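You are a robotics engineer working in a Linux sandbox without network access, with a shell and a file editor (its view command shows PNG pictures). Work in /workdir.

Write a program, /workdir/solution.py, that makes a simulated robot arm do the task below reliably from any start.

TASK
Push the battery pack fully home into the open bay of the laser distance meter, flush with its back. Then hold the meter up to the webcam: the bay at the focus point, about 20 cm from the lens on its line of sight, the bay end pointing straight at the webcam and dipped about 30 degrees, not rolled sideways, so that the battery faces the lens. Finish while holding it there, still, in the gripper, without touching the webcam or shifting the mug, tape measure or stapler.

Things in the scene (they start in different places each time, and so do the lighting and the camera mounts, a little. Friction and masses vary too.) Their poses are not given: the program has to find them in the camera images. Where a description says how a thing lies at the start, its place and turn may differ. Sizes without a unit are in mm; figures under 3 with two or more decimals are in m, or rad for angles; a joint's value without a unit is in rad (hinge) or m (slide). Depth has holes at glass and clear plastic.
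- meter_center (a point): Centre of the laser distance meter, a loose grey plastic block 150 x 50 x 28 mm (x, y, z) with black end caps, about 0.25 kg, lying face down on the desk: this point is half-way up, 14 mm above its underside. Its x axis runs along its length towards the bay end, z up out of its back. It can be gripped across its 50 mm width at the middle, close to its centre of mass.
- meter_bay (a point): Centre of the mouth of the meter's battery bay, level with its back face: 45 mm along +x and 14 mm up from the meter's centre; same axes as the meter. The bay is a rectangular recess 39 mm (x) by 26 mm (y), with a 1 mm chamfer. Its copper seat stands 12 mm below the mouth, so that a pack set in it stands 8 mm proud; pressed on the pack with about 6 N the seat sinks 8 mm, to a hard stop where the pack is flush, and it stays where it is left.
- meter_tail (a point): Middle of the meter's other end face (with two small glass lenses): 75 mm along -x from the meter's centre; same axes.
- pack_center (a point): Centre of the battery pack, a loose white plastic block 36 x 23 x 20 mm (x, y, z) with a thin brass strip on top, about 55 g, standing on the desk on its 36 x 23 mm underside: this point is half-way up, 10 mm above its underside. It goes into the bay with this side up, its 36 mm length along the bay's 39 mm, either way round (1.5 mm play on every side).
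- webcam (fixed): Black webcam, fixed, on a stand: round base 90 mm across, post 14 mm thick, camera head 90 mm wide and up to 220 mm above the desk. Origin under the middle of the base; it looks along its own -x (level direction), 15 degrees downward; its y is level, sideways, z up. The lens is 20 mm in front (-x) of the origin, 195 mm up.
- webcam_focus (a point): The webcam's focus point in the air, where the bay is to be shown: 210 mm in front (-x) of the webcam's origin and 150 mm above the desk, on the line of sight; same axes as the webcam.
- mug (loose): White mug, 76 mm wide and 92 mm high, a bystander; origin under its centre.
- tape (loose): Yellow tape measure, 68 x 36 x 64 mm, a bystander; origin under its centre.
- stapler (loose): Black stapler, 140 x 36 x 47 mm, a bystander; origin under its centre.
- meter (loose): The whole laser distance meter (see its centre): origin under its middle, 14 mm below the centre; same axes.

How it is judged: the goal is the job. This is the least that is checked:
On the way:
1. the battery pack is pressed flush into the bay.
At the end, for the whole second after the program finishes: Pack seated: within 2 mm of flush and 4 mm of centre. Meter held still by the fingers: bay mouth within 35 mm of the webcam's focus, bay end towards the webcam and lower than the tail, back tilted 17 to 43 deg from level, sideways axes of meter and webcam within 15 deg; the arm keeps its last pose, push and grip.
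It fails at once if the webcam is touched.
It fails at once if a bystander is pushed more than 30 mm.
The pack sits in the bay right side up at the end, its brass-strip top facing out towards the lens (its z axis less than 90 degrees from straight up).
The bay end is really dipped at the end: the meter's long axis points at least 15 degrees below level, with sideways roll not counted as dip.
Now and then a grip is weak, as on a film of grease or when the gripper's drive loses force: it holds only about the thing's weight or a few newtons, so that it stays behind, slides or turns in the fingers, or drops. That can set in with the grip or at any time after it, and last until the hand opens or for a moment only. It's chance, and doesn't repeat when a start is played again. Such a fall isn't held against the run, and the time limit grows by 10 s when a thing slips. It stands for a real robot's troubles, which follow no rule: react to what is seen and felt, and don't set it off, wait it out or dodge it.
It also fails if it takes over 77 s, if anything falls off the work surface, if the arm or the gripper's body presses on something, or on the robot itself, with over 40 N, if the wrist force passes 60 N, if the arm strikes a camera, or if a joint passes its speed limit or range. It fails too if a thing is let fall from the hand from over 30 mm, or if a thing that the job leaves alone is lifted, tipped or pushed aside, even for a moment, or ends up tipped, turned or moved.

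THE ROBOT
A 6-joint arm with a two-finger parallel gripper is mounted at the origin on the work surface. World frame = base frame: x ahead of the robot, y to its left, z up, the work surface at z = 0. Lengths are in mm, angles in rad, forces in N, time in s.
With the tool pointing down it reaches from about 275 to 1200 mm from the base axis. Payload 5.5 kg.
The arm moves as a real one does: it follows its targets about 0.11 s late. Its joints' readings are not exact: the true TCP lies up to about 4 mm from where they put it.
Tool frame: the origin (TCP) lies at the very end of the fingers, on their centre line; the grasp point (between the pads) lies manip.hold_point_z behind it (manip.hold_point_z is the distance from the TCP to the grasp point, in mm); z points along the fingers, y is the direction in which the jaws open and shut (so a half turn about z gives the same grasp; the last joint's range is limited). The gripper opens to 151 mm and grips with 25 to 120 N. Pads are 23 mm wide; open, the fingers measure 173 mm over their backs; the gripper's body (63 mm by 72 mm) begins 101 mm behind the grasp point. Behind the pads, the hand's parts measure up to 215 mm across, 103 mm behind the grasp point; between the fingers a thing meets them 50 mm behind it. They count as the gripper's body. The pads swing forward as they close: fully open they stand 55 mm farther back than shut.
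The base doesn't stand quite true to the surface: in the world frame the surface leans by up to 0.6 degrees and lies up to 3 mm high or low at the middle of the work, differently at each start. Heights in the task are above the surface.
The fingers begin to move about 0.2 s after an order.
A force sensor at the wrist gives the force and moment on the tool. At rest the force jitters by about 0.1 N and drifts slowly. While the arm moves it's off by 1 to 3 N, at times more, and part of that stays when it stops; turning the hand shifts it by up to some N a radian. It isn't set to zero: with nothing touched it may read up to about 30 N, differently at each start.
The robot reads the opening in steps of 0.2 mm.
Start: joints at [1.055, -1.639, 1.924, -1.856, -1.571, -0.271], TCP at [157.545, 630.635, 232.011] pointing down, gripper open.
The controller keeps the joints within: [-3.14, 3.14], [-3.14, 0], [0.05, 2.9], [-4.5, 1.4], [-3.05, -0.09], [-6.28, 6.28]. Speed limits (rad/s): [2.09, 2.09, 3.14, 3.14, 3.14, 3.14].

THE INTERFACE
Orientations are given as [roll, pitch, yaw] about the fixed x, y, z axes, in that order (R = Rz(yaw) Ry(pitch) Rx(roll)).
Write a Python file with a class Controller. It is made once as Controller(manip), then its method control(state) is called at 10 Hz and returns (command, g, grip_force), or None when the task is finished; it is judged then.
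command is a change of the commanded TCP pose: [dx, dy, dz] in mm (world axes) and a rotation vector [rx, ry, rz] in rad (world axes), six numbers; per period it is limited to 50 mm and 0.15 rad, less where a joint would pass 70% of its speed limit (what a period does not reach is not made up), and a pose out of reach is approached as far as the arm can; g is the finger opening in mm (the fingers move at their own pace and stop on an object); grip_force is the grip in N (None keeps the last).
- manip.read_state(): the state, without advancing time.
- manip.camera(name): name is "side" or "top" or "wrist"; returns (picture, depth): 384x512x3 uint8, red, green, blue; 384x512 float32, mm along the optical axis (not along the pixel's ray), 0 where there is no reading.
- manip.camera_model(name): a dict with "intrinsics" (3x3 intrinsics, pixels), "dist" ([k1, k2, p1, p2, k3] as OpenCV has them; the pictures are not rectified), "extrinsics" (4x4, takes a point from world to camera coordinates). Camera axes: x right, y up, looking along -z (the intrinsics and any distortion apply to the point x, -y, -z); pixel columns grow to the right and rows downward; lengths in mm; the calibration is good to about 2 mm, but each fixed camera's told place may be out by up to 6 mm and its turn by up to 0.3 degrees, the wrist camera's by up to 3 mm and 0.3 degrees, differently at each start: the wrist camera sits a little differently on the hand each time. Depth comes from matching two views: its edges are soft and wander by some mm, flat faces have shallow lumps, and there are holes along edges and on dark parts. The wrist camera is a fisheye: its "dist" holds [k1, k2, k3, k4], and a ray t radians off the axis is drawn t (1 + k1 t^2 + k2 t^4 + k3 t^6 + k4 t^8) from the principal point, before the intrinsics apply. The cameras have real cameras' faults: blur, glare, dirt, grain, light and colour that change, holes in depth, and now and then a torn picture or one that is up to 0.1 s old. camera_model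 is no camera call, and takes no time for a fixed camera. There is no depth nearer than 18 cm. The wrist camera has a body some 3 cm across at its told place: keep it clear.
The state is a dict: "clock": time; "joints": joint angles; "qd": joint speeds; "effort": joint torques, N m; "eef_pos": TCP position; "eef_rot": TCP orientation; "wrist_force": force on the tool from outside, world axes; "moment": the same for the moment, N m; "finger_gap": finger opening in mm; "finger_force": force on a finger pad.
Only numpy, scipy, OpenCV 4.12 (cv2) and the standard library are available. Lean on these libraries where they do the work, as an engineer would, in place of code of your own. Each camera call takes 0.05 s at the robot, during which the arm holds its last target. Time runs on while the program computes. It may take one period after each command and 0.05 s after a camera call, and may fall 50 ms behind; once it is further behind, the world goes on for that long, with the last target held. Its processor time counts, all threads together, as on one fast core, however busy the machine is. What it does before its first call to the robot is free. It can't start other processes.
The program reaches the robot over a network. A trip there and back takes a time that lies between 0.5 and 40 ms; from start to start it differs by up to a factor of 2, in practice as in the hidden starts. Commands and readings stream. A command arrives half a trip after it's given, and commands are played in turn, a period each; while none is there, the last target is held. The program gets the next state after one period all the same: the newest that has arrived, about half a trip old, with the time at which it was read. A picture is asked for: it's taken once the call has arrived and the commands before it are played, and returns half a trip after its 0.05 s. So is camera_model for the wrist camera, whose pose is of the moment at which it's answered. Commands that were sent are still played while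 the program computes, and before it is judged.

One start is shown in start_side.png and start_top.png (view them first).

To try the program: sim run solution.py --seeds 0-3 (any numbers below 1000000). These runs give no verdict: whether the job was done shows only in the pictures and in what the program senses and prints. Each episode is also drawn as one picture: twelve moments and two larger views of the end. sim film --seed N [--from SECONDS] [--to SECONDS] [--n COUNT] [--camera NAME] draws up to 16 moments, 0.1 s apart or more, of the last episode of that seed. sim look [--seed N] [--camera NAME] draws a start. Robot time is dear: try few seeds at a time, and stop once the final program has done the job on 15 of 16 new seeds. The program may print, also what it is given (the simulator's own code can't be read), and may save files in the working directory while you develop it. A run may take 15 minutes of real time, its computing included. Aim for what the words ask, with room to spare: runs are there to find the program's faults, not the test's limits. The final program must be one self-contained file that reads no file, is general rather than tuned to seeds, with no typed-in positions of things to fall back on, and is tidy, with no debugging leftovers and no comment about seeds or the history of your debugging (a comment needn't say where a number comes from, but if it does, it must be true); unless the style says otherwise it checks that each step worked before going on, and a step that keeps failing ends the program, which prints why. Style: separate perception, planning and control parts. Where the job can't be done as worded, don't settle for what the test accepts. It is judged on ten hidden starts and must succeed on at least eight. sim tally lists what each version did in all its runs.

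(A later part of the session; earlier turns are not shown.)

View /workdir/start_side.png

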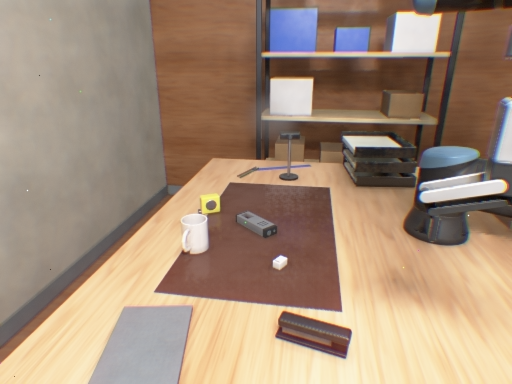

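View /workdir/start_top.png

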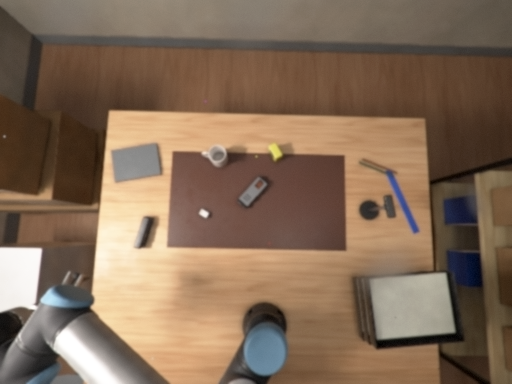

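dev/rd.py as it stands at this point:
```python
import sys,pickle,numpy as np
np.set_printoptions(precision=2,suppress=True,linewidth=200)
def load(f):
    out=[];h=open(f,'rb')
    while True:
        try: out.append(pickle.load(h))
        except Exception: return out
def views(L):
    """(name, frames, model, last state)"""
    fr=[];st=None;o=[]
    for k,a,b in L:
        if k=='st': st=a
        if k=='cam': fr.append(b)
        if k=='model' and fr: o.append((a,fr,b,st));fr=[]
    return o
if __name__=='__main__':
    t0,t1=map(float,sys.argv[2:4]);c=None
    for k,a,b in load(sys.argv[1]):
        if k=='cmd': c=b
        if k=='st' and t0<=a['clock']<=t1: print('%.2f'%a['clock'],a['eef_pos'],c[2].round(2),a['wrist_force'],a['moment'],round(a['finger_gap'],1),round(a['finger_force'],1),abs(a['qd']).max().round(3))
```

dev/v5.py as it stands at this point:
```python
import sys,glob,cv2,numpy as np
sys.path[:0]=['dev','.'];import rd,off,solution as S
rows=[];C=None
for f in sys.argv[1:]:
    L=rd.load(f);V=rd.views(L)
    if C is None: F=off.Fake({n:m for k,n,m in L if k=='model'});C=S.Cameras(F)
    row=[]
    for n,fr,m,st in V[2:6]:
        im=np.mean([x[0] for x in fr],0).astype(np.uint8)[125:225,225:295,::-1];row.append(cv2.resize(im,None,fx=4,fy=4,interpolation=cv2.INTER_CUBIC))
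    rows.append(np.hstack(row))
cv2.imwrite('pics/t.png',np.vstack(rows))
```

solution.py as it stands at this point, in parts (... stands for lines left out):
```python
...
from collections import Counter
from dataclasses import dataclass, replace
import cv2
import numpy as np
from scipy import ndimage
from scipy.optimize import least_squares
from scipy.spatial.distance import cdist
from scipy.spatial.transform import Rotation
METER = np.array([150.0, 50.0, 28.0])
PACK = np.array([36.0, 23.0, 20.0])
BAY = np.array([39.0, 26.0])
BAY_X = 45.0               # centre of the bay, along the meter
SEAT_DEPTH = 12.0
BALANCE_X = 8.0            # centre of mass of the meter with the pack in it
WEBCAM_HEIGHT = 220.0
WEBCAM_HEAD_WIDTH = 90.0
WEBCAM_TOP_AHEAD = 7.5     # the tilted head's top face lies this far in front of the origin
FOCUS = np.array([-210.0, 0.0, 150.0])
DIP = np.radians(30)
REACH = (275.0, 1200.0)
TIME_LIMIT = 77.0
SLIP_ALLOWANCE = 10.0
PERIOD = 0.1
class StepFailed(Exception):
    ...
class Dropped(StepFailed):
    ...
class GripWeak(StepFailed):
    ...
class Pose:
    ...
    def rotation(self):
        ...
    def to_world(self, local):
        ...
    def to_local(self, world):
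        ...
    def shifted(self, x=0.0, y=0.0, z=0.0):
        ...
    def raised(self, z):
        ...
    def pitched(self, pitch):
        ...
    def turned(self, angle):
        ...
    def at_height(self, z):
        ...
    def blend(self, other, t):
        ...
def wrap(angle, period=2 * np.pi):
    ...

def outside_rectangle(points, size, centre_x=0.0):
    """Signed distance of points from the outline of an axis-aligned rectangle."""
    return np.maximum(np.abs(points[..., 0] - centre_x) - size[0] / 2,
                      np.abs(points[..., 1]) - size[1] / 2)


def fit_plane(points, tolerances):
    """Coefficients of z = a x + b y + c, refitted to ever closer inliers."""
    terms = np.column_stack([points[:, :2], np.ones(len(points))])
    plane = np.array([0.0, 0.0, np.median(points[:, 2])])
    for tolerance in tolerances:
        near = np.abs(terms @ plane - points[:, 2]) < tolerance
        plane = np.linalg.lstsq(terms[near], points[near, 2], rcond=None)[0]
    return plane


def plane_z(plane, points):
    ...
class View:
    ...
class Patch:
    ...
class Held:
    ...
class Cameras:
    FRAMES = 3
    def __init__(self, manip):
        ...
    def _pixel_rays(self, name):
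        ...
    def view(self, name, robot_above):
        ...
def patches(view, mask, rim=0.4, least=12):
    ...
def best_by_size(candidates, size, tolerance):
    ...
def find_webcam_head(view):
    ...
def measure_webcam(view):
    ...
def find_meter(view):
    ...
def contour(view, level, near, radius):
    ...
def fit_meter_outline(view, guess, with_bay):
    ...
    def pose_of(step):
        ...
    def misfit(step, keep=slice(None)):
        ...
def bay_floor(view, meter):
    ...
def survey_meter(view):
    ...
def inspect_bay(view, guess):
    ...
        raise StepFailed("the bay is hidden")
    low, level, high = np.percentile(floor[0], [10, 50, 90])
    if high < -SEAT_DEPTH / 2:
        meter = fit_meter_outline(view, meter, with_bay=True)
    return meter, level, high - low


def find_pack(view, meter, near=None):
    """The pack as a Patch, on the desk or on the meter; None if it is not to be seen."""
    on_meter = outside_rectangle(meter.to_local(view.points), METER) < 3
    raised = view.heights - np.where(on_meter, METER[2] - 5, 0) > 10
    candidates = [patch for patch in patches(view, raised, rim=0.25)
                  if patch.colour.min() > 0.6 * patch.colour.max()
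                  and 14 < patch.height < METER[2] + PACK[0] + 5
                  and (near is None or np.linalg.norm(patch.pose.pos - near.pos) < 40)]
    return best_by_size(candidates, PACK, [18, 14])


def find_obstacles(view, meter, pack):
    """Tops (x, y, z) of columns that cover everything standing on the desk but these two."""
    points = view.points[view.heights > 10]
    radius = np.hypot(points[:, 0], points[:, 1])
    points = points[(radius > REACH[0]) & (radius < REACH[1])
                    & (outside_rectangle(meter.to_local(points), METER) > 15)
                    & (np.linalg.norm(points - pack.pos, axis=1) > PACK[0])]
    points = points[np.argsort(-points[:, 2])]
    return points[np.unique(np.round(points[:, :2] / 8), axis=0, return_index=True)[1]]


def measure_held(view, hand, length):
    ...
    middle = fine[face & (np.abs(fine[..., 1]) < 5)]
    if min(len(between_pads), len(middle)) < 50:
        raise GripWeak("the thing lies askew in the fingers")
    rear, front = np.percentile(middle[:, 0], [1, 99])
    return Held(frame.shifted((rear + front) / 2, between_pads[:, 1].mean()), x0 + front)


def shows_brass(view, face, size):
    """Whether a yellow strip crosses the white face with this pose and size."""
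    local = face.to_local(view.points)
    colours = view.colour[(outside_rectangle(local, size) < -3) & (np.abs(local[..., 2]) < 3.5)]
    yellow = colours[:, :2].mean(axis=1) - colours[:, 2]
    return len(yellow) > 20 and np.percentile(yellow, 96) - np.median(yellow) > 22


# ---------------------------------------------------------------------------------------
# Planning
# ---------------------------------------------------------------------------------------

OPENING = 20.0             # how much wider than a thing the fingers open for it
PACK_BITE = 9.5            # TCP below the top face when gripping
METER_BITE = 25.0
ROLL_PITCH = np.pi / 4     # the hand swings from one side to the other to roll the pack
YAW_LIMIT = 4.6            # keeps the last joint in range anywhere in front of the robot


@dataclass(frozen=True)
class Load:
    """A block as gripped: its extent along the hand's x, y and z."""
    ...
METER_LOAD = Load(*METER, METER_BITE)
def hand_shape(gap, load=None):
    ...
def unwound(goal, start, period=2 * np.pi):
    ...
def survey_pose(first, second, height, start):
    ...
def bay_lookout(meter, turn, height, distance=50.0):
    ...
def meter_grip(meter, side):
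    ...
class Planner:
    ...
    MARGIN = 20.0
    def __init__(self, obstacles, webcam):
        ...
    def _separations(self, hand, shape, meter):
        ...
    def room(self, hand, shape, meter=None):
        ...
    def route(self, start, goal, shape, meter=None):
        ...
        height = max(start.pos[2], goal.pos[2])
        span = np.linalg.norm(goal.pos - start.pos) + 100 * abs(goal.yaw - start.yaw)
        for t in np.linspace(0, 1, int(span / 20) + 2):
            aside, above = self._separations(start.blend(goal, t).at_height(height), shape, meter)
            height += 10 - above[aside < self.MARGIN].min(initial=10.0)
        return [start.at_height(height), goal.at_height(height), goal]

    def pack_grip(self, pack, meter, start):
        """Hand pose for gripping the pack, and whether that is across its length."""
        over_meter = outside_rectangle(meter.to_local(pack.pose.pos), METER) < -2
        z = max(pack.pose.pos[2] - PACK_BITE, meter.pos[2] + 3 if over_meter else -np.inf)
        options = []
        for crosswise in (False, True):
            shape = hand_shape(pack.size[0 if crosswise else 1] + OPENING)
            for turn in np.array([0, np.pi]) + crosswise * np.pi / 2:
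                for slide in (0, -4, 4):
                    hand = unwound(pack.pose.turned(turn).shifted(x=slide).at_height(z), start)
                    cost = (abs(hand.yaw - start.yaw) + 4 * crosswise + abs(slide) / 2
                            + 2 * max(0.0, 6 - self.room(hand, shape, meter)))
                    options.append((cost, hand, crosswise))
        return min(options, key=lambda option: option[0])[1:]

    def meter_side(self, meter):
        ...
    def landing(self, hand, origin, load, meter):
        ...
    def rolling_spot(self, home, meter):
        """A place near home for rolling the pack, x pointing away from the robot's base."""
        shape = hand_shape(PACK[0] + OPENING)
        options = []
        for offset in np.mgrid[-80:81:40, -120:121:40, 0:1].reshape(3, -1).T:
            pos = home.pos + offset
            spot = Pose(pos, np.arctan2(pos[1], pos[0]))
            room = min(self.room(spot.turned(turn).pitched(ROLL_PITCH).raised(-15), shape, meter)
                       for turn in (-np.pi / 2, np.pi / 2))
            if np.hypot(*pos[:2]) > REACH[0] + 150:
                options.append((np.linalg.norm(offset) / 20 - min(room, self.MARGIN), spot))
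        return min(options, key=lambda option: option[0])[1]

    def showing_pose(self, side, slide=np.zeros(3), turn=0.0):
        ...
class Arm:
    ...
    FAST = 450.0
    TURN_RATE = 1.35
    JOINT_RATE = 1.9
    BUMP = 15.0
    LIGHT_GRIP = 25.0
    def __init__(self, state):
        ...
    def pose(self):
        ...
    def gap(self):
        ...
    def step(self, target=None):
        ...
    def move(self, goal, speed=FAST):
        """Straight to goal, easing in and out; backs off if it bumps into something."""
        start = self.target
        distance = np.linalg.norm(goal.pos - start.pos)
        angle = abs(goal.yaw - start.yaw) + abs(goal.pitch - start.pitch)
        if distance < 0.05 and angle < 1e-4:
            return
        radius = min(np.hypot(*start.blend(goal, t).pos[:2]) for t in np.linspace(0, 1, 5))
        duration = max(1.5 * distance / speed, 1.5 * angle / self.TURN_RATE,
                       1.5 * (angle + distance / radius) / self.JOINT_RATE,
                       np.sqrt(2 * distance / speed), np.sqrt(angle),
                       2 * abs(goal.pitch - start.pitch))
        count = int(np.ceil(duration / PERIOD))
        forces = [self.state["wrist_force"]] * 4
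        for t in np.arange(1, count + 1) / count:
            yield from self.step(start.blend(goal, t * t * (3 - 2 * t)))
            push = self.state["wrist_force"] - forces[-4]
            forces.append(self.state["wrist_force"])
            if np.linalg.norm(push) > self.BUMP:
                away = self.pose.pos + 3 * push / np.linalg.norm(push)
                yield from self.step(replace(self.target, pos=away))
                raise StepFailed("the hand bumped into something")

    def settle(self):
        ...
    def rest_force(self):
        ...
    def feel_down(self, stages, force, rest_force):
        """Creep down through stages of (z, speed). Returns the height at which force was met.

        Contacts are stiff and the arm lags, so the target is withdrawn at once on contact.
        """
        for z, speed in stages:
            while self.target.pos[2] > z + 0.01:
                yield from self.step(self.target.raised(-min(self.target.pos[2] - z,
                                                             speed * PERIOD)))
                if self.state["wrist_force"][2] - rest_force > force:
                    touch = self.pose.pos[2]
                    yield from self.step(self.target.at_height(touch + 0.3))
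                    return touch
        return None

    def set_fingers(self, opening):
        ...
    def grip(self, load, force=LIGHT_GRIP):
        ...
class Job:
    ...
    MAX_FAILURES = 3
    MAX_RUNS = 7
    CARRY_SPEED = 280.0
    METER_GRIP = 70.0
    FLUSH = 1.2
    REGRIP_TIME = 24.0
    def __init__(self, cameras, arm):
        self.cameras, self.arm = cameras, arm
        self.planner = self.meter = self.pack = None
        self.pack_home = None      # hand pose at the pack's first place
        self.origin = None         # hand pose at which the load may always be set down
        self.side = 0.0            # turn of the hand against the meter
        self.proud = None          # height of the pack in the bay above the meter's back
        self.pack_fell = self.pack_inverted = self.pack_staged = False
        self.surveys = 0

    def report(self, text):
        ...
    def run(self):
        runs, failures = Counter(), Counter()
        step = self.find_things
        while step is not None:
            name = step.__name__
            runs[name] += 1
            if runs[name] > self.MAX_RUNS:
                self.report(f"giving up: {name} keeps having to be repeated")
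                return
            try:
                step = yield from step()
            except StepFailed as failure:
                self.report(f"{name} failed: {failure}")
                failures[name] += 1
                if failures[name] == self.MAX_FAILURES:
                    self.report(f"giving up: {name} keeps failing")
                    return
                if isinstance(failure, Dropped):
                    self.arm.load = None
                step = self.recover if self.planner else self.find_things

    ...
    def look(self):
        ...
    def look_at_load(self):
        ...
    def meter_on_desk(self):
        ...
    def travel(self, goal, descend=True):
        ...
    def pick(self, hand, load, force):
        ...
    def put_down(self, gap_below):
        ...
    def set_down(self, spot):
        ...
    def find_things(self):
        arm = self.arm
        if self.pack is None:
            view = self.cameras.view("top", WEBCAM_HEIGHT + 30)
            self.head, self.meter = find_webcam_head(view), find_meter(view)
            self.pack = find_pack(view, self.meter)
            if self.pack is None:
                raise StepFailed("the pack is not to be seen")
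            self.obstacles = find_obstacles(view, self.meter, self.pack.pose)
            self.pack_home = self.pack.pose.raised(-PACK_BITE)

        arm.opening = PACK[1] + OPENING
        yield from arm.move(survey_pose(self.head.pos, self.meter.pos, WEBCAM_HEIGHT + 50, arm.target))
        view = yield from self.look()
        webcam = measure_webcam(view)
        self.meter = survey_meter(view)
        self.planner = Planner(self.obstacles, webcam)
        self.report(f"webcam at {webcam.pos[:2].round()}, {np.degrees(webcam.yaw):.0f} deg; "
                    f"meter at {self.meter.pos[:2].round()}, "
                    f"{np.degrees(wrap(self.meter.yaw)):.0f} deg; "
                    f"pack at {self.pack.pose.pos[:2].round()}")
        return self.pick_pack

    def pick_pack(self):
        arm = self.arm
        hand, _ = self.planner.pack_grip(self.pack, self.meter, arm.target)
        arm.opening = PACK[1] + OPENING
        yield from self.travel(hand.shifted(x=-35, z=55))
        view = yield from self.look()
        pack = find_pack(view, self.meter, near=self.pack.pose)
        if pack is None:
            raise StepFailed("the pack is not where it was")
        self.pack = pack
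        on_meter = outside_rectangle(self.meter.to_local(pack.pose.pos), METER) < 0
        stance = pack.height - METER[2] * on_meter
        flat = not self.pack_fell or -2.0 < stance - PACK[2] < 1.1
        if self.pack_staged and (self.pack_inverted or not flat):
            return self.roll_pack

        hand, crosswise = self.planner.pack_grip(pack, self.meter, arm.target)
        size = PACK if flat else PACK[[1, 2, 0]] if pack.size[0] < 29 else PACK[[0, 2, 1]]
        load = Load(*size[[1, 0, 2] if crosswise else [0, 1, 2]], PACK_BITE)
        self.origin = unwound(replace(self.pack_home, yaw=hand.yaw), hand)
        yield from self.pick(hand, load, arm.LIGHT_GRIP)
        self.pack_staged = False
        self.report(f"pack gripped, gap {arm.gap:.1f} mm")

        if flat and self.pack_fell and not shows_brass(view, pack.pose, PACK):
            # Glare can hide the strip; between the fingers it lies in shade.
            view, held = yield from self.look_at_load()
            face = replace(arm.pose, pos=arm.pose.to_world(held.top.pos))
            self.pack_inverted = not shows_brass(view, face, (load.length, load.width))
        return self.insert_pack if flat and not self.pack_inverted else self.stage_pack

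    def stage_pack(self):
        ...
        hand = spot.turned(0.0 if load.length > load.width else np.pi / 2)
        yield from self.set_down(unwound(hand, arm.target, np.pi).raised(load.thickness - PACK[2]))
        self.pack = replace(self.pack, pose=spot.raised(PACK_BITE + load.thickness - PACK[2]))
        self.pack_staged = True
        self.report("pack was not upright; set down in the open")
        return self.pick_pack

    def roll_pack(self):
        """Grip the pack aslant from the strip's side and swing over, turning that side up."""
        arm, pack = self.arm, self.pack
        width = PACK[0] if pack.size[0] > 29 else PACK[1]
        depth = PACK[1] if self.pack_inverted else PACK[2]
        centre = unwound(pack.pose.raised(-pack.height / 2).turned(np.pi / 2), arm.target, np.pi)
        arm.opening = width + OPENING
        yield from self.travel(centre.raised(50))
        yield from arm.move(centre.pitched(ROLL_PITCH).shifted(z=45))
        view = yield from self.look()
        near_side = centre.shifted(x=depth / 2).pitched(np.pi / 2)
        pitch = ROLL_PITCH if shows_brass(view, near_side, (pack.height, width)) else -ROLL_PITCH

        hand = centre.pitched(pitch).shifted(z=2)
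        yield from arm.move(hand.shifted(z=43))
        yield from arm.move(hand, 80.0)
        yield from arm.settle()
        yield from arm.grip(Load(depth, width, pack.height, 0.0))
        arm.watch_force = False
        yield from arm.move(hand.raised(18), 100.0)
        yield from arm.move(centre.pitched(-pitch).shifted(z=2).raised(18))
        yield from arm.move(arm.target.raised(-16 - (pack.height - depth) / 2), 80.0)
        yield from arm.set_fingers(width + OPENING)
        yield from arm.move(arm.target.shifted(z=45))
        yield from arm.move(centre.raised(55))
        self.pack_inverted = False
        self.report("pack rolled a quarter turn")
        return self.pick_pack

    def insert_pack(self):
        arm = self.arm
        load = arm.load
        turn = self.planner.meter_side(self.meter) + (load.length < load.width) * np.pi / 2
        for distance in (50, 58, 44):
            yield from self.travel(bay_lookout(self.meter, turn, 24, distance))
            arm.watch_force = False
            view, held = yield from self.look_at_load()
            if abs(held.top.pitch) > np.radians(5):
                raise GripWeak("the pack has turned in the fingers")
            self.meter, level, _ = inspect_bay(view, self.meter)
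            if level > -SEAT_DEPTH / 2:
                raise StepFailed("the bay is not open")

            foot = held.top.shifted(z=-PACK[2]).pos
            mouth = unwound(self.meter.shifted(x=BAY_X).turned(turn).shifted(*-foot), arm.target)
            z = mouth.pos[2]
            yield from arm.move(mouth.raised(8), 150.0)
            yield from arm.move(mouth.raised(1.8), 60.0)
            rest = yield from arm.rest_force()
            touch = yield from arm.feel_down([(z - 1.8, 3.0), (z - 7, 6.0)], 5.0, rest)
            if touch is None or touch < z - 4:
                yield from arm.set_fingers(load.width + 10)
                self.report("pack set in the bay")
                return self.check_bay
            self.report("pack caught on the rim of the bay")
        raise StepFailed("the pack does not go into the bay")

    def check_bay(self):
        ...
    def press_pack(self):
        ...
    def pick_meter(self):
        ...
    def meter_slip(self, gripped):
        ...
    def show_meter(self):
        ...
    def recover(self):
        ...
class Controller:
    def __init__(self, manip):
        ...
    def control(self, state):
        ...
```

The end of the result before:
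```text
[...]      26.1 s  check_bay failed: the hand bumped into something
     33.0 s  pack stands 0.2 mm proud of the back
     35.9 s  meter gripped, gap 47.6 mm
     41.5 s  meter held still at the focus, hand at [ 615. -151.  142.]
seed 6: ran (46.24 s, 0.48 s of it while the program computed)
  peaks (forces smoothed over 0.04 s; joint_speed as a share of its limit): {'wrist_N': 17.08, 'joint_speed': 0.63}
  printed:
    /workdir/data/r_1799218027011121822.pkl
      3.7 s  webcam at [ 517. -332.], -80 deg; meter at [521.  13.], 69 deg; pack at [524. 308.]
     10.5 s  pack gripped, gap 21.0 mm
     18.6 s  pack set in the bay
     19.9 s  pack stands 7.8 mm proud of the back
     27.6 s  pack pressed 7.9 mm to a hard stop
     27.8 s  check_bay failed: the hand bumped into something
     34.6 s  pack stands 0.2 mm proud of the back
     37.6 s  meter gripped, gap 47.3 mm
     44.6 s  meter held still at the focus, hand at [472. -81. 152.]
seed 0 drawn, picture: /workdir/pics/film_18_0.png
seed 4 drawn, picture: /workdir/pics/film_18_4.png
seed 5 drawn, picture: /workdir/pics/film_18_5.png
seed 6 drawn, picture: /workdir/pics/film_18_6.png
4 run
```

```bash
cd /workdir; python3 dev/rd.py data/r_1799218027014729327.pkl 35.3 38.0; python3 - <<'E'
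s=open('solution.py').read()
s=s.replace('''                    yield from self.step(self.target.at_height(touch + 0.3))
''','''                    yield from self.step(self.target.at_height(touch + 0.4))
                    yield from self.step()
''')
open('solution.py','w').write(s)
E
cat > dev/tumble.py <<'E'
exec(open('/workdir/dev/logged.py').read())
orig=S.Job.find_things
def find_things(self):
    nxt=yield from orig(self)
    self.pack_fell=self.pack_inverted=True     # makes the job roll the upright pack onto its side
    return nxt
S.Job.find_things=find_things
sb=S.shows_brass
def shows_brass(view,face,size):
    local = face.to_local(view.points)
    c = view.colour[(S.outside_rectangle(local, size) < -3) & (np.abs(local[..., 2]) < 3.5)]
    y = c[:, :2].mean(axis=1) - c[:, 2]
    print('brass',len(y),len(y) and np.percentile(y,96)-np.median(y)); return sb(view,face,size)
S.shows_brass=shows_brass
fp=S.find_pack
def find_pack(*a,**k):
    p=fp(*a,**k); print('pack',p and (p.pose.pos.round(1),p.size.round(1),round(p.height,1))); return p
S.find_pack=find_pack
E
sim run dev/tumble.py --seeds 2,6
```

```text
35.34 [542.16 -52.78  17.24] 10.17 [-0.4  -0.99 -6.51] [ 0.03  0.06 -0.01] 70.0 0.0 0.125
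35.44 [542.08 -52.76  12.42] 7.21 [-1.06 -1.39 -7.52] [ 0.04  0.07 -0.01] 70.0 0.0 0.105
35.54 [542.03 -52.73   8.8 ] 6.12 [-0.7  -1.33 -7.27] [ 0.04  0.07 -0.01] 70.0 0.0 0.07
35.64 [542.06 -52.74   6.83] 6.12 [-0.3  -1.   -7.39] [ 0.04  0.06 -0.01] 70.0 0.0 0.03
35.74 [542.03 -52.73   6.16] 6.12 [-0.8  -1.11 -7.49] [ 0.03  0.07 -0.01] 70.0 0.0 0.007
35.84 [542.1  -52.75   6.13] 6.12 [-0.74 -0.95 -7.04] [ 0.03  0.07 -0.01] 70.0 0.0 0.001
35.94 [542.13 -52.79   6.13] 6.12 [-0.88 -1.21 -7.14] [ 0.03  0.06 -0.01] 70.0 0.0 0.002
36.04 [542.15 -52.78   6.15] 6.12 [-0.87 -0.99 -7.01] [ 0.03  0.07 -0.01] 70.0 0.0 0.003
36.14 [542.15 -52.77   6.14] 6.12 [-0.69 -0.94 -7.42] [ 0.03  0.06 -0.01] 62.4 0.0 0.003
36.24 [542.42 -52.96   6.43] 6.12 [ 0.84 -1.39 -4.42] [-0.02 -0.25 -0.02] 49.0 26.0 0.013
36.34 [542.5  -52.96   6.48] 6.12 [-1.12 -0.93 -2.14] [ 0.07  0.31 -0.02] 49.2 26.5 0.002
36.44 [542.92 -53.11   6.86] 6.62 [-1.11 -1.07  3.37] [ 0.1   0.37 -0.02] 47.3 73.6 0.005
36.54 [542.75 -53.07   6.91] 6.62 [ 0.94 -1.48 -5.  ] [-0.17 -0.53 -0.02] 47.3 72.8 0.011
37.02 [542.57 -52.96   6.97] 7.95 [ 0.81 -1.22 -6.47] [-0.15 -0.44 -0.02] 47.3 72.6 0.01
37.12 [541.9  -52.68   7.29] 11.29 [ -0.87  -1.   -10.7 ] [ 0.04  0.11 -0.02] 47.3 73.0 0.038
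37.23 [541.76 -52.62   9.56] 15.62 [ -0.59  -1.49 -10.62] [ 0.02  0.07 -0.01] 47.3 73.0 0.076
37.33 [541.77 -52.61  13.3 ] 19.95 [ -0.34  -1.14 -10.55] [ 0.03  0.08 -0.01] 47.3 73.0 0.102
37.42 [541.86 -52.68  17.57] 23.29 [ -0.33  -1.04 -10.35] [ 0.03  0.07 -0.01] 47.3 73.0 0.1
37.52 [541.9  -52.68  21.31] 24.62 [ -0.85  -1.34 -10.36] [ 0.04  0.08 -0.01] 47.3 73.0 0.077
37.62 [541.98 -52.73  23.61] 24.62 [ -1.    -1.39 -10.4 ] [ 0.03  0.08 -0.01] 47.3 73.0 0.034
37.73 [541.97 -52.7   24.35] 24.62 [ -0.68  -1.23 -10.31] [ 0.03  0.07 -0.02] 47.3 73.0 0.008
37.83 [541.85 -52.65  24.38] 24.62 [ -0.71  -1.06 -10.72] [ 0.03  0.08 -0.01] 47.3 73.0 0.002
seed 2: stopped at 77.00 s: out of time (77.0 s, 0.33 s of it while the program computed)
  peaks (forces smoothed over 0.04 s; joint_speed as a share of its limit): {'wrist_N': 8.67, 'joint_speed': 0.58}
  printed:
    /workdir/data/r_1799218112730500335.pkl
    pack (array([452.7, 433. ,  19.3]), array([27.9, 22.4]), np.float64(16.7))
      3.8 s  webcam at [ 608. -351.], -101 deg; meter at [508.  19.], 9 deg; pack at [453. 433.]
    pack (array([451.1, 425.3,  22.7]), array([36.7, 23.1]), np.float64(19.3))
     11.1 s  pack gripped, gap 21.0 mm
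    brass 249 54.013332
     16.6 s  pack was not upright; set down in the open
    pack (array([375.6, 353.1,  22. ]), array([34.3, 21.8]), np.float64(19.2))
    brass 156 1.4666681
     34.5 s  pack rolled a quarter turn
    pack (array([378.3, 347.6,  24.8]), array([36.2, 20. ]), np.float64(22.1))
    brass 200 10.936665
     53.6 s  pack rolled a quarter turn
    pack (array([383.2, 343.1,  21.9]), array([34.3, 22.2]), np.float64(19.2))
     58.7 s  pack gripped, gap 21.0 mm
    brass 252 0.0
    brass 318 1.3866701
     61.0 s  pack was not upright; set down in the open
    pack (array([383.9, 340.8,  21.9]), array([36.7, 21.9]), np.float64(19.2))
    brass 138 2.666668
seed 6: stopped at 77.00 s: out of time (77.0 s, 0.35 s of it while the program computed)
  peaks (forces smoothed over 0.04 s; joint_speed as a share of its limit): {'wrist_N': 7.98, 'joint_speed': 0.63}
  printed:
    /workdir/data/r_1799218112777651235.pkl
    pack (array([522.9, 310.3,  17.2]), array([31.5, 16.7]), np.float64(17.6))
      3.6 s  webcam at [ 517. -332.], -80 deg; meter at [521.  13.], 70 deg; pack at [523. 310.]
    pack (array([525.2, 306.4,  25.5]), array([36.6, 23. ]), np.float64(19.4))
     10.2 s  pack gripped, gap 21.0 mm
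    brass 263 28.099985
     16.2 s  pack was not upright; set down in the open
    pack (array([443.7, 228.3,  25.8]), array([36. , 21.5]), np.float64(19.3))
    brass 10 1.4633298
     34.3 s  pack rolled a quarter turn
    pack (array([442.9, 227.1,  28.9]), array([36.8, 19. ]), np.float64(22.2))
    brass 212 8.639992
     53.4 s  pack rolled a quarter turn
    pack (array([440.3, 229.8,  26. ]), array([35.6, 21.7]), np.float64(19.4))
     58.7 s  pack gripped, gap 21.0 mm
    brass 240 1.5
    brass 318 2.0000024
     60.7 s  pack was not upright; set down in the open
    pack (array([438.4, 230.8,  26.1]), array([35.4, 22.3]), np.float64(19.4))
    brass 172 4.859995
seed 2 drawn, picture: /workdir/pics/film_20_2.png
seed 6 drawn, picture: /workdir/pics/film_20_6.png
2 run
```

```bash
cd /workdir; cat > dev/v6.py <<'E'
import sys,glob,cv2,numpy as np
sys.path[:0]=['dev','.'];import rd
rows=[]
for f in sys.argv[1:]:
    V=rd.views(rd.load(f));row=[]
    for n,fr,m,st in V[2:12]:
        im=np.mean([x[0] for x in fr],0).astype(np.uint8)[120:230,210:310,::-1];im=cv2.resize(im,None,fx=3,fy=3,interpolation=cv2.INTER_CUBIC);cv2.putText(im,'%.1f'%st['clock'],(5,20),0,.7,(0,255,0),2);row.append(im)
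    row+=[row[0]*0]*(10-len(row))
    rows+=[np.hstack(row[:5]),np.hstack(row[5:])]
cv2.imwrite('pics/t.png',np.vstack(rows))
E
python3 dev/v6.py data/r_1799218112730500335.pkl data/r_1799218112777651235.pkl; sim film --seed 2 --from 17 --to 36 --n 16 --camera side
```

View /workdir/pics/t.png

```text
picture: /workdir/pics/part_0_2.png
```

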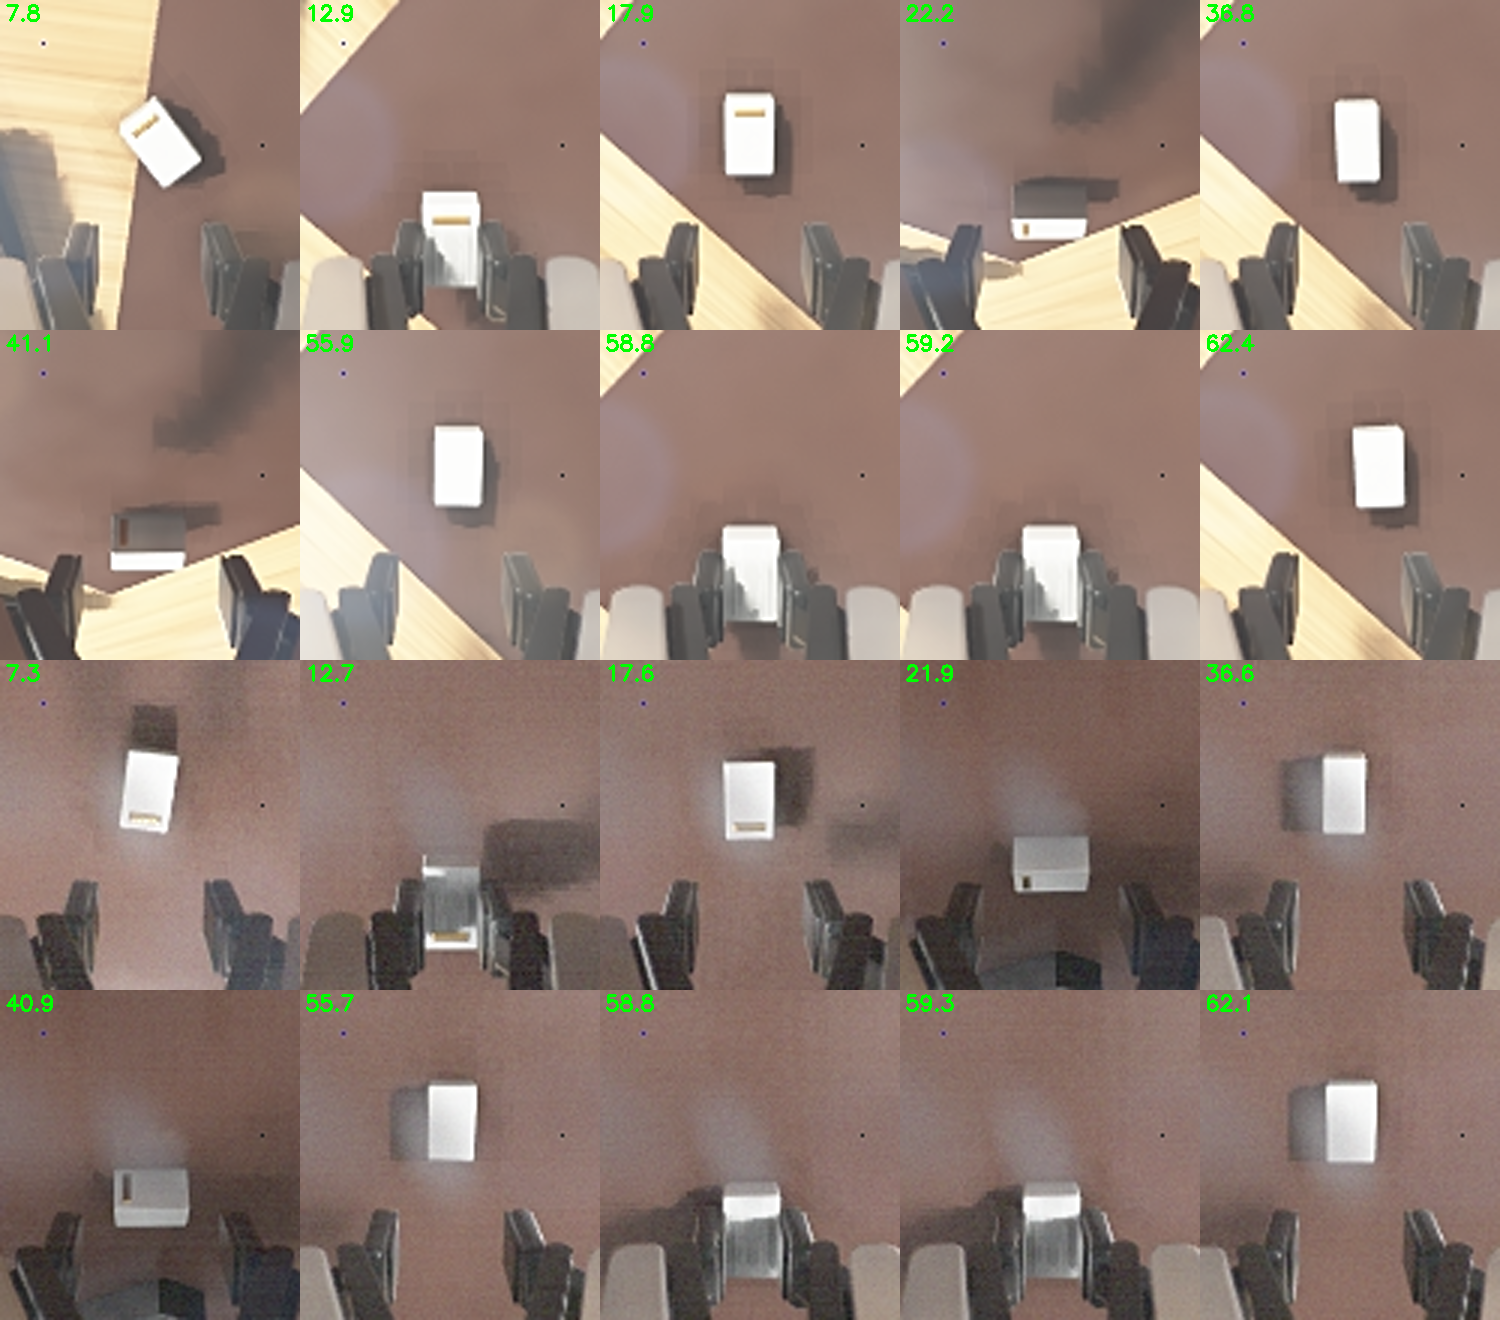

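```bash
cd /workdir; python3 - <<'E'
s=open('solution.py').read()
def rep(a,b):
    global s
    assert s.count(a)==1,(s.count(a),a)
    s=s.replace(a,b)
def between(a,b,new):
    global s
    i=s.index(a);j=s.index(b,i);s=s[:i]+new+s[j:]
between('def shows_brass','# ------','''def shows_brass(view, face, size):
    """Whether a yellow strip crosses the white face with about this pose and size."""
    local = face.to_local(view.points)
    near = (outside_rectangle(local, size) < 5) & (np.abs(local[..., 2]) < 7)
    near &= view.points[..., 2] - plane_z(view.desk, view.points) > 3
    if near.sum() < 50:
        raise StepFailed("the pack's face is not to be seen")
    on_face = near & (np.abs(local[..., 2] - np.median(local[near][:, 2])) < 2)
    red, _, blue = view.colour[ndimage.binary_erosion(on_face, iterations=2)].T + 1
    warmth = np.log(red / blue)
    return len(warmth) > 20 and np.percentile(warmth, 96) - np.median(warmth) > 0.1


''')
between('def find_pack','def find_obstacles','''def find_pack(view, meter, near=None):
    """The pack as a Patch, on the desk or on the meter; None if it is not to be seen."""
    on_meter = outside_rectangle(meter.to_local(view.points), METER) < 3
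    desk_brightness = np.median(view.colour[::4, ::4][np.abs(view.heights[::4, ::4]) < 5])
    candidates = []
    for patch in patches(view, view.heights > np.where(on_meter, METER[2] + 5, 10), rim=0.25):
        white = patch.colour.min() > 0.6 * max(patch.colour.max(), desk_brightness)
        low = 14 < patch.height < PACK[0] + 6 + METER[2] * lies_on(meter, patch.pose)
        if white and low and (near is None or np.linalg.norm(patch.pose.pos - near.pos) < 40):
            candidates.append(patch)
    return best_by_size(candidates, PACK, [18, 14])


''')
rep('''def fit_plane(points''','''def lies_on(meter, thing):
    return bool(outside_rectangle(meter.to_local(thing.pos), METER) < 0)


def fit_plane(points''')
rep('''ROLL_PITCH = np.pi / 4     # the hand swings from one side to the other to roll the pack''','''ROLL_PITCH = 0.62          # the hand swings from this pitch to its opposite to roll the pack''')
between('    def pack_grip','        options = []','''    def pack_grip(self, pack, meter, start, either_way):
        """Hand pose for gripping the pack, and whether that is across its length.

        Unless either_way will do, it is gripped across its length only for want of room.
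        """
        z = pack.pose.pos[2] - PACK_BITE
        if lies_on(meter, pack.pose):
            z = max(z, meter.pos[2] + 3)
''')
rep('''                    cost = (abs(hand.yaw - start.yaw) + 4 * crosswise + abs(slide) / 2
''','''                    cost = (abs(hand.yaw - start.yaw) + abs(slide) / 2
                            + 4 * (crosswise and not either_way)
''')
rep("2 * abs(goal.pitch - start.pitch))","1.4 * abs(goal.pitch - start.pitch))")
rep("        self.planner = self.meter = self.pack = None\n","        self.planner = self.meter = self.pack = self.webcam_head = self.obstacles = None\n")
rep("step = self.recover if self.planner else self.find_things","step = self.recover if self.planner else step")
between('    def find_things','        self.report(f"webcam at','''    def find_things(self):
        """Rough places of everything, from the top camera."""
        yield from self.arm.step()
        view = self.cameras.view("top", WEBCAM_HEIGHT + 30)
        self.webcam_head, self.meter = find_webcam_head(view), find_meter(view)
        self.pack = find_pack(view, self.meter)
        if self.pack is None:
            raise StepFailed("the pack is not to be seen")
        self.obstacles = find_obstacles(view, self.meter, self.pack.pose)
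        self.pack_home = self.pack.pose.raised(-PACK_BITE)
        return self.measure_things

    def measure_things(self):
        """Webcam and meter, from the wrist camera."""
        arm = self.arm
        arm.opening = PACK[1] + OPENING
        height = max(WEBCAM_HEIGHT + 50, arm.target.pos[2] + 25)
        yield from arm.move(survey_pose(self.webcam_head.pos, self.meter.pos, height, arm.target))
        view = yield from self.look()
        webcam = measure_webcam(view)
        self.meter = survey_meter(view)
        self.planner = Planner(self.obstacles, webcam)
''')
rep("self.planner.pack_grip(self.pack, self.meter, arm.target)","self.planner.pack_grip(self.pack, self.meter, arm.target, self.pack_fell)")
rep("self.planner.pack_grip(pack, self.meter, arm.target)","self.planner.pack_grip(pack, self.meter, arm.target, self.pack_fell)")
rep('''        on_meter = outside_rectangle(self.meter.to_local(pack.pose.pos), METER) < 0
        stance = pack.height - METER[2] * on_meter
''','''        stance = pack.height - METER[2] * lies_on(self.meter, pack.pose)
''')
between('    def roll_pack','    def insert_pack','''    def roll_pack(self):
        """Grip the pack aslant from the strip's side and swing over, turning that side up."""
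        arm, pack = self.arm, self.pack
        width = PACK[0] if pack.size[0] > 29 else PACK[1]
        depth = PACK[1] if self.pack_inverted else PACK[2]
        centre = unwound(pack.pose.raised(-pack.height / 2).turned(np.pi / 2), arm.target, np.pi)
        arm.opening = width + OPENING
        yield from arm.move(centre.pitched(ROLL_PITCH).raised(45))
        pitch = ROLL_PITCH
        if not self.pack_inverted:
            view = yield from self.look()
            near_side = centre.shifted(x=depth / 2).pitched(np.pi / 2)
            if not shows_brass(view, near_side, (pack.height, width)):
                pitch = -ROLL_PITCH
                yield from arm.move(centre.pitched(pitch).raised(45))

        hand = centre.pitched(pitch).shifted(z=1)
        yield from arm.move(hand, 120.0)
        yield from arm.settle()
        yield from arm.grip(Load(depth, width, pack.height, 0.0))
        arm.watch_force = False
        yield from arm.move(hand.raised(16), 150.0)
        # The pack is let go just above the desk, short of level, and tips the rest of the way.
        short = np.pi / 2 - 2 * ROLL_PITCH
        rise = (depth * np.cos(short) + pack.height * (np.sin(short) - 1)) / 2 + 3
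        hand = centre.pitched(-pitch).shifted(z=1).raised(rise)
        yield from arm.move(hand.raised(10))
        yield from arm.move(hand, 100.0)
        yield from arm.settle()
        yield from arm.set_fingers(width + OPENING)
        self.pack_inverted = False
        self.report("pack rolled a quarter turn")
        return self.pick_pack

''')
open('solution.py','w').write(s)
E
cat > dev/tumble.py <<'E'
exec(open('/workdir/dev/logged.py').read())
orig=S.Job.measure_things
def measure_things(self):
    nxt=yield from orig(self)
    self.pack_fell=self.pack_inverted=True     # makes the job roll the upright pack onto its side
    return nxt
S.Job.measure_things=measure_things
import inspect
exec(inspect.getsource(S.shows_brass).replace("    return len(w","    print('brass',len(warmth),np.percentile(warmth, 96) - np.median(warmth))\n    return len(w"),S.__dict__)
fp=S.find_pack
def find_pack(*a,**k):
    p=fp(*a,**k); print('pack',p and (p.pose.pos.round(1),p.size.round(1),round(p.height,1))); return p
S.find_pack=find_pack
E
cat > dev/drop.py <<'E'
exec(open('/workdir/dev/logged.py').read())
Base=Controller
class Controller(Base):
    """Lets the load go for a moment, once, to exercise recovery."""
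    n=0;k=0
    def control(s,st):
        c=super().control(st)
        if c is not None and s.k<3 and (s.k or (s.arm.load is not None and (s.arm.load is S.METER_LOAD)==METER)):
            s.n+=1
            if s.n>AFTER:
                s.k+=1; print('inject',st['clock'],st['eef_pos'].round()); c=(c[0],(s.arm.load.width if s.arm.load else 50)+6,c[2])
                if s.k==1: s.arm.watch_force=False
        return c
E
(echo "METER=False;AFTER=21"; cat dev/drop.py) > dev/drop_pack.py
sim run dev/tumble.py --seeds 6; sim run dev/drop_pack.py --seeds 3
```

```text
seed 6: ran (72.1 s, 0.7 s of it while the program computed)
  peaks (forces smoothed over 0.04 s; joint_speed as a share of its limit): {'wrist_N': 16.92, 'joint_speed': 0.63}
  printed:
    /workdir/data/r_1799218329136980047.pkl
      0.2 s  find_things failed: the meter is not to be seen lying flat on the desk
    pack (array([521.9, 309.2,  17. ]), array([30.9, 19.4]), np.float64(17.6))
      4.2 s  webcam at [ 517. -332.], -80 deg; meter at [520.  13.], 70 deg; pack at [522. 309.]
    pack (array([525.3, 306.3,  25.5]), array([36.1, 22.9]), np.float64(19.4))
     10.8 s  pack gripped, gap 21.0 mm
    brass 219 0.1837333
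     12.8 s  pack was not upright; set down in the open
    pack (array([524. , 305.1,  25.5]), array([36.5, 22.5]), np.float64(19.4))
     22.2 s  pack rolled a quarter turn
    pack (array([522.4, 305.6,  28.5]), array([34.7, 20.6]), np.float64(22.3))
    brass 162 0.03206968
     33.2 s  pack rolled a quarter turn
    pack (array([520.5, 304. ,  25.5]), array([35.1, 23.7]), np.float64(19.3))
     37.9 s  pack gripped, gap 34.2 mm
    brass 210 0.34476975
     45.0 s  pack set in the bay
     51.1 s  pack stands 7.8 mm proud of the back
     59.0 s  pack pressed 7.7 mm to a hard stop
     60.4 s  pack stands -0.0 mm proud of the back
     63.4 s  meter gripped, gap 47.3 mm
     70.5 s  meter held still at the focus, hand at [474. -81. 152.]
seed 6 drawn, picture: /workdir/pics/film_21_6.png
1 run
seed 3: ran (70.9 s, 0.28 s of it while the program computed)
  peaks (forces smoothed over 0.04 s; joint_speed as a share of its limit): {'wrist_N': 17.72, 'joint_speed': 0.64}
  printed:
    /workdir/data/r_1799218436717495723.pkl
      3.8 s  webcam at [ 524. -370.], -89 deg; meter at [530.  71.], -101 deg; pack at [429. 209.]
     10.1 s  pack gripped, gap 21.3 mm
    inject 12.1 [482. 144.  49.]
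    inject 12.2 [488. 136.  49.]
    inject 12.3 [494. 128.  49.]
     12.8 s  insert_pack failed: it slipped out of the fingers
     15.7 s  pack found at [482. 100.  20.]
     20.6 s  pack gripped, gap 34.4 mm
     26.8 s  pack was not upright; set down in the open
     35.4 s  pack rolled a quarter turn
     40.0 s  pack gripped, gap 34.4 mm
     50.1 s  pack set in the bay
     52.7 s  pack stands 7.7 mm proud of the back
     59.9 s  pack pressed 7.7 mm to a hard stop
     61.3 s  pack stands 0.1 mm proud of the back
     64.2 s  meter gripped, gap 47.6 mm
     69.3 s  meter held still at the focus, hand at [ 520. -115.  142.]
seed 3 drawn, picture: /workdir/pics/film_22_3.png
1 run
```

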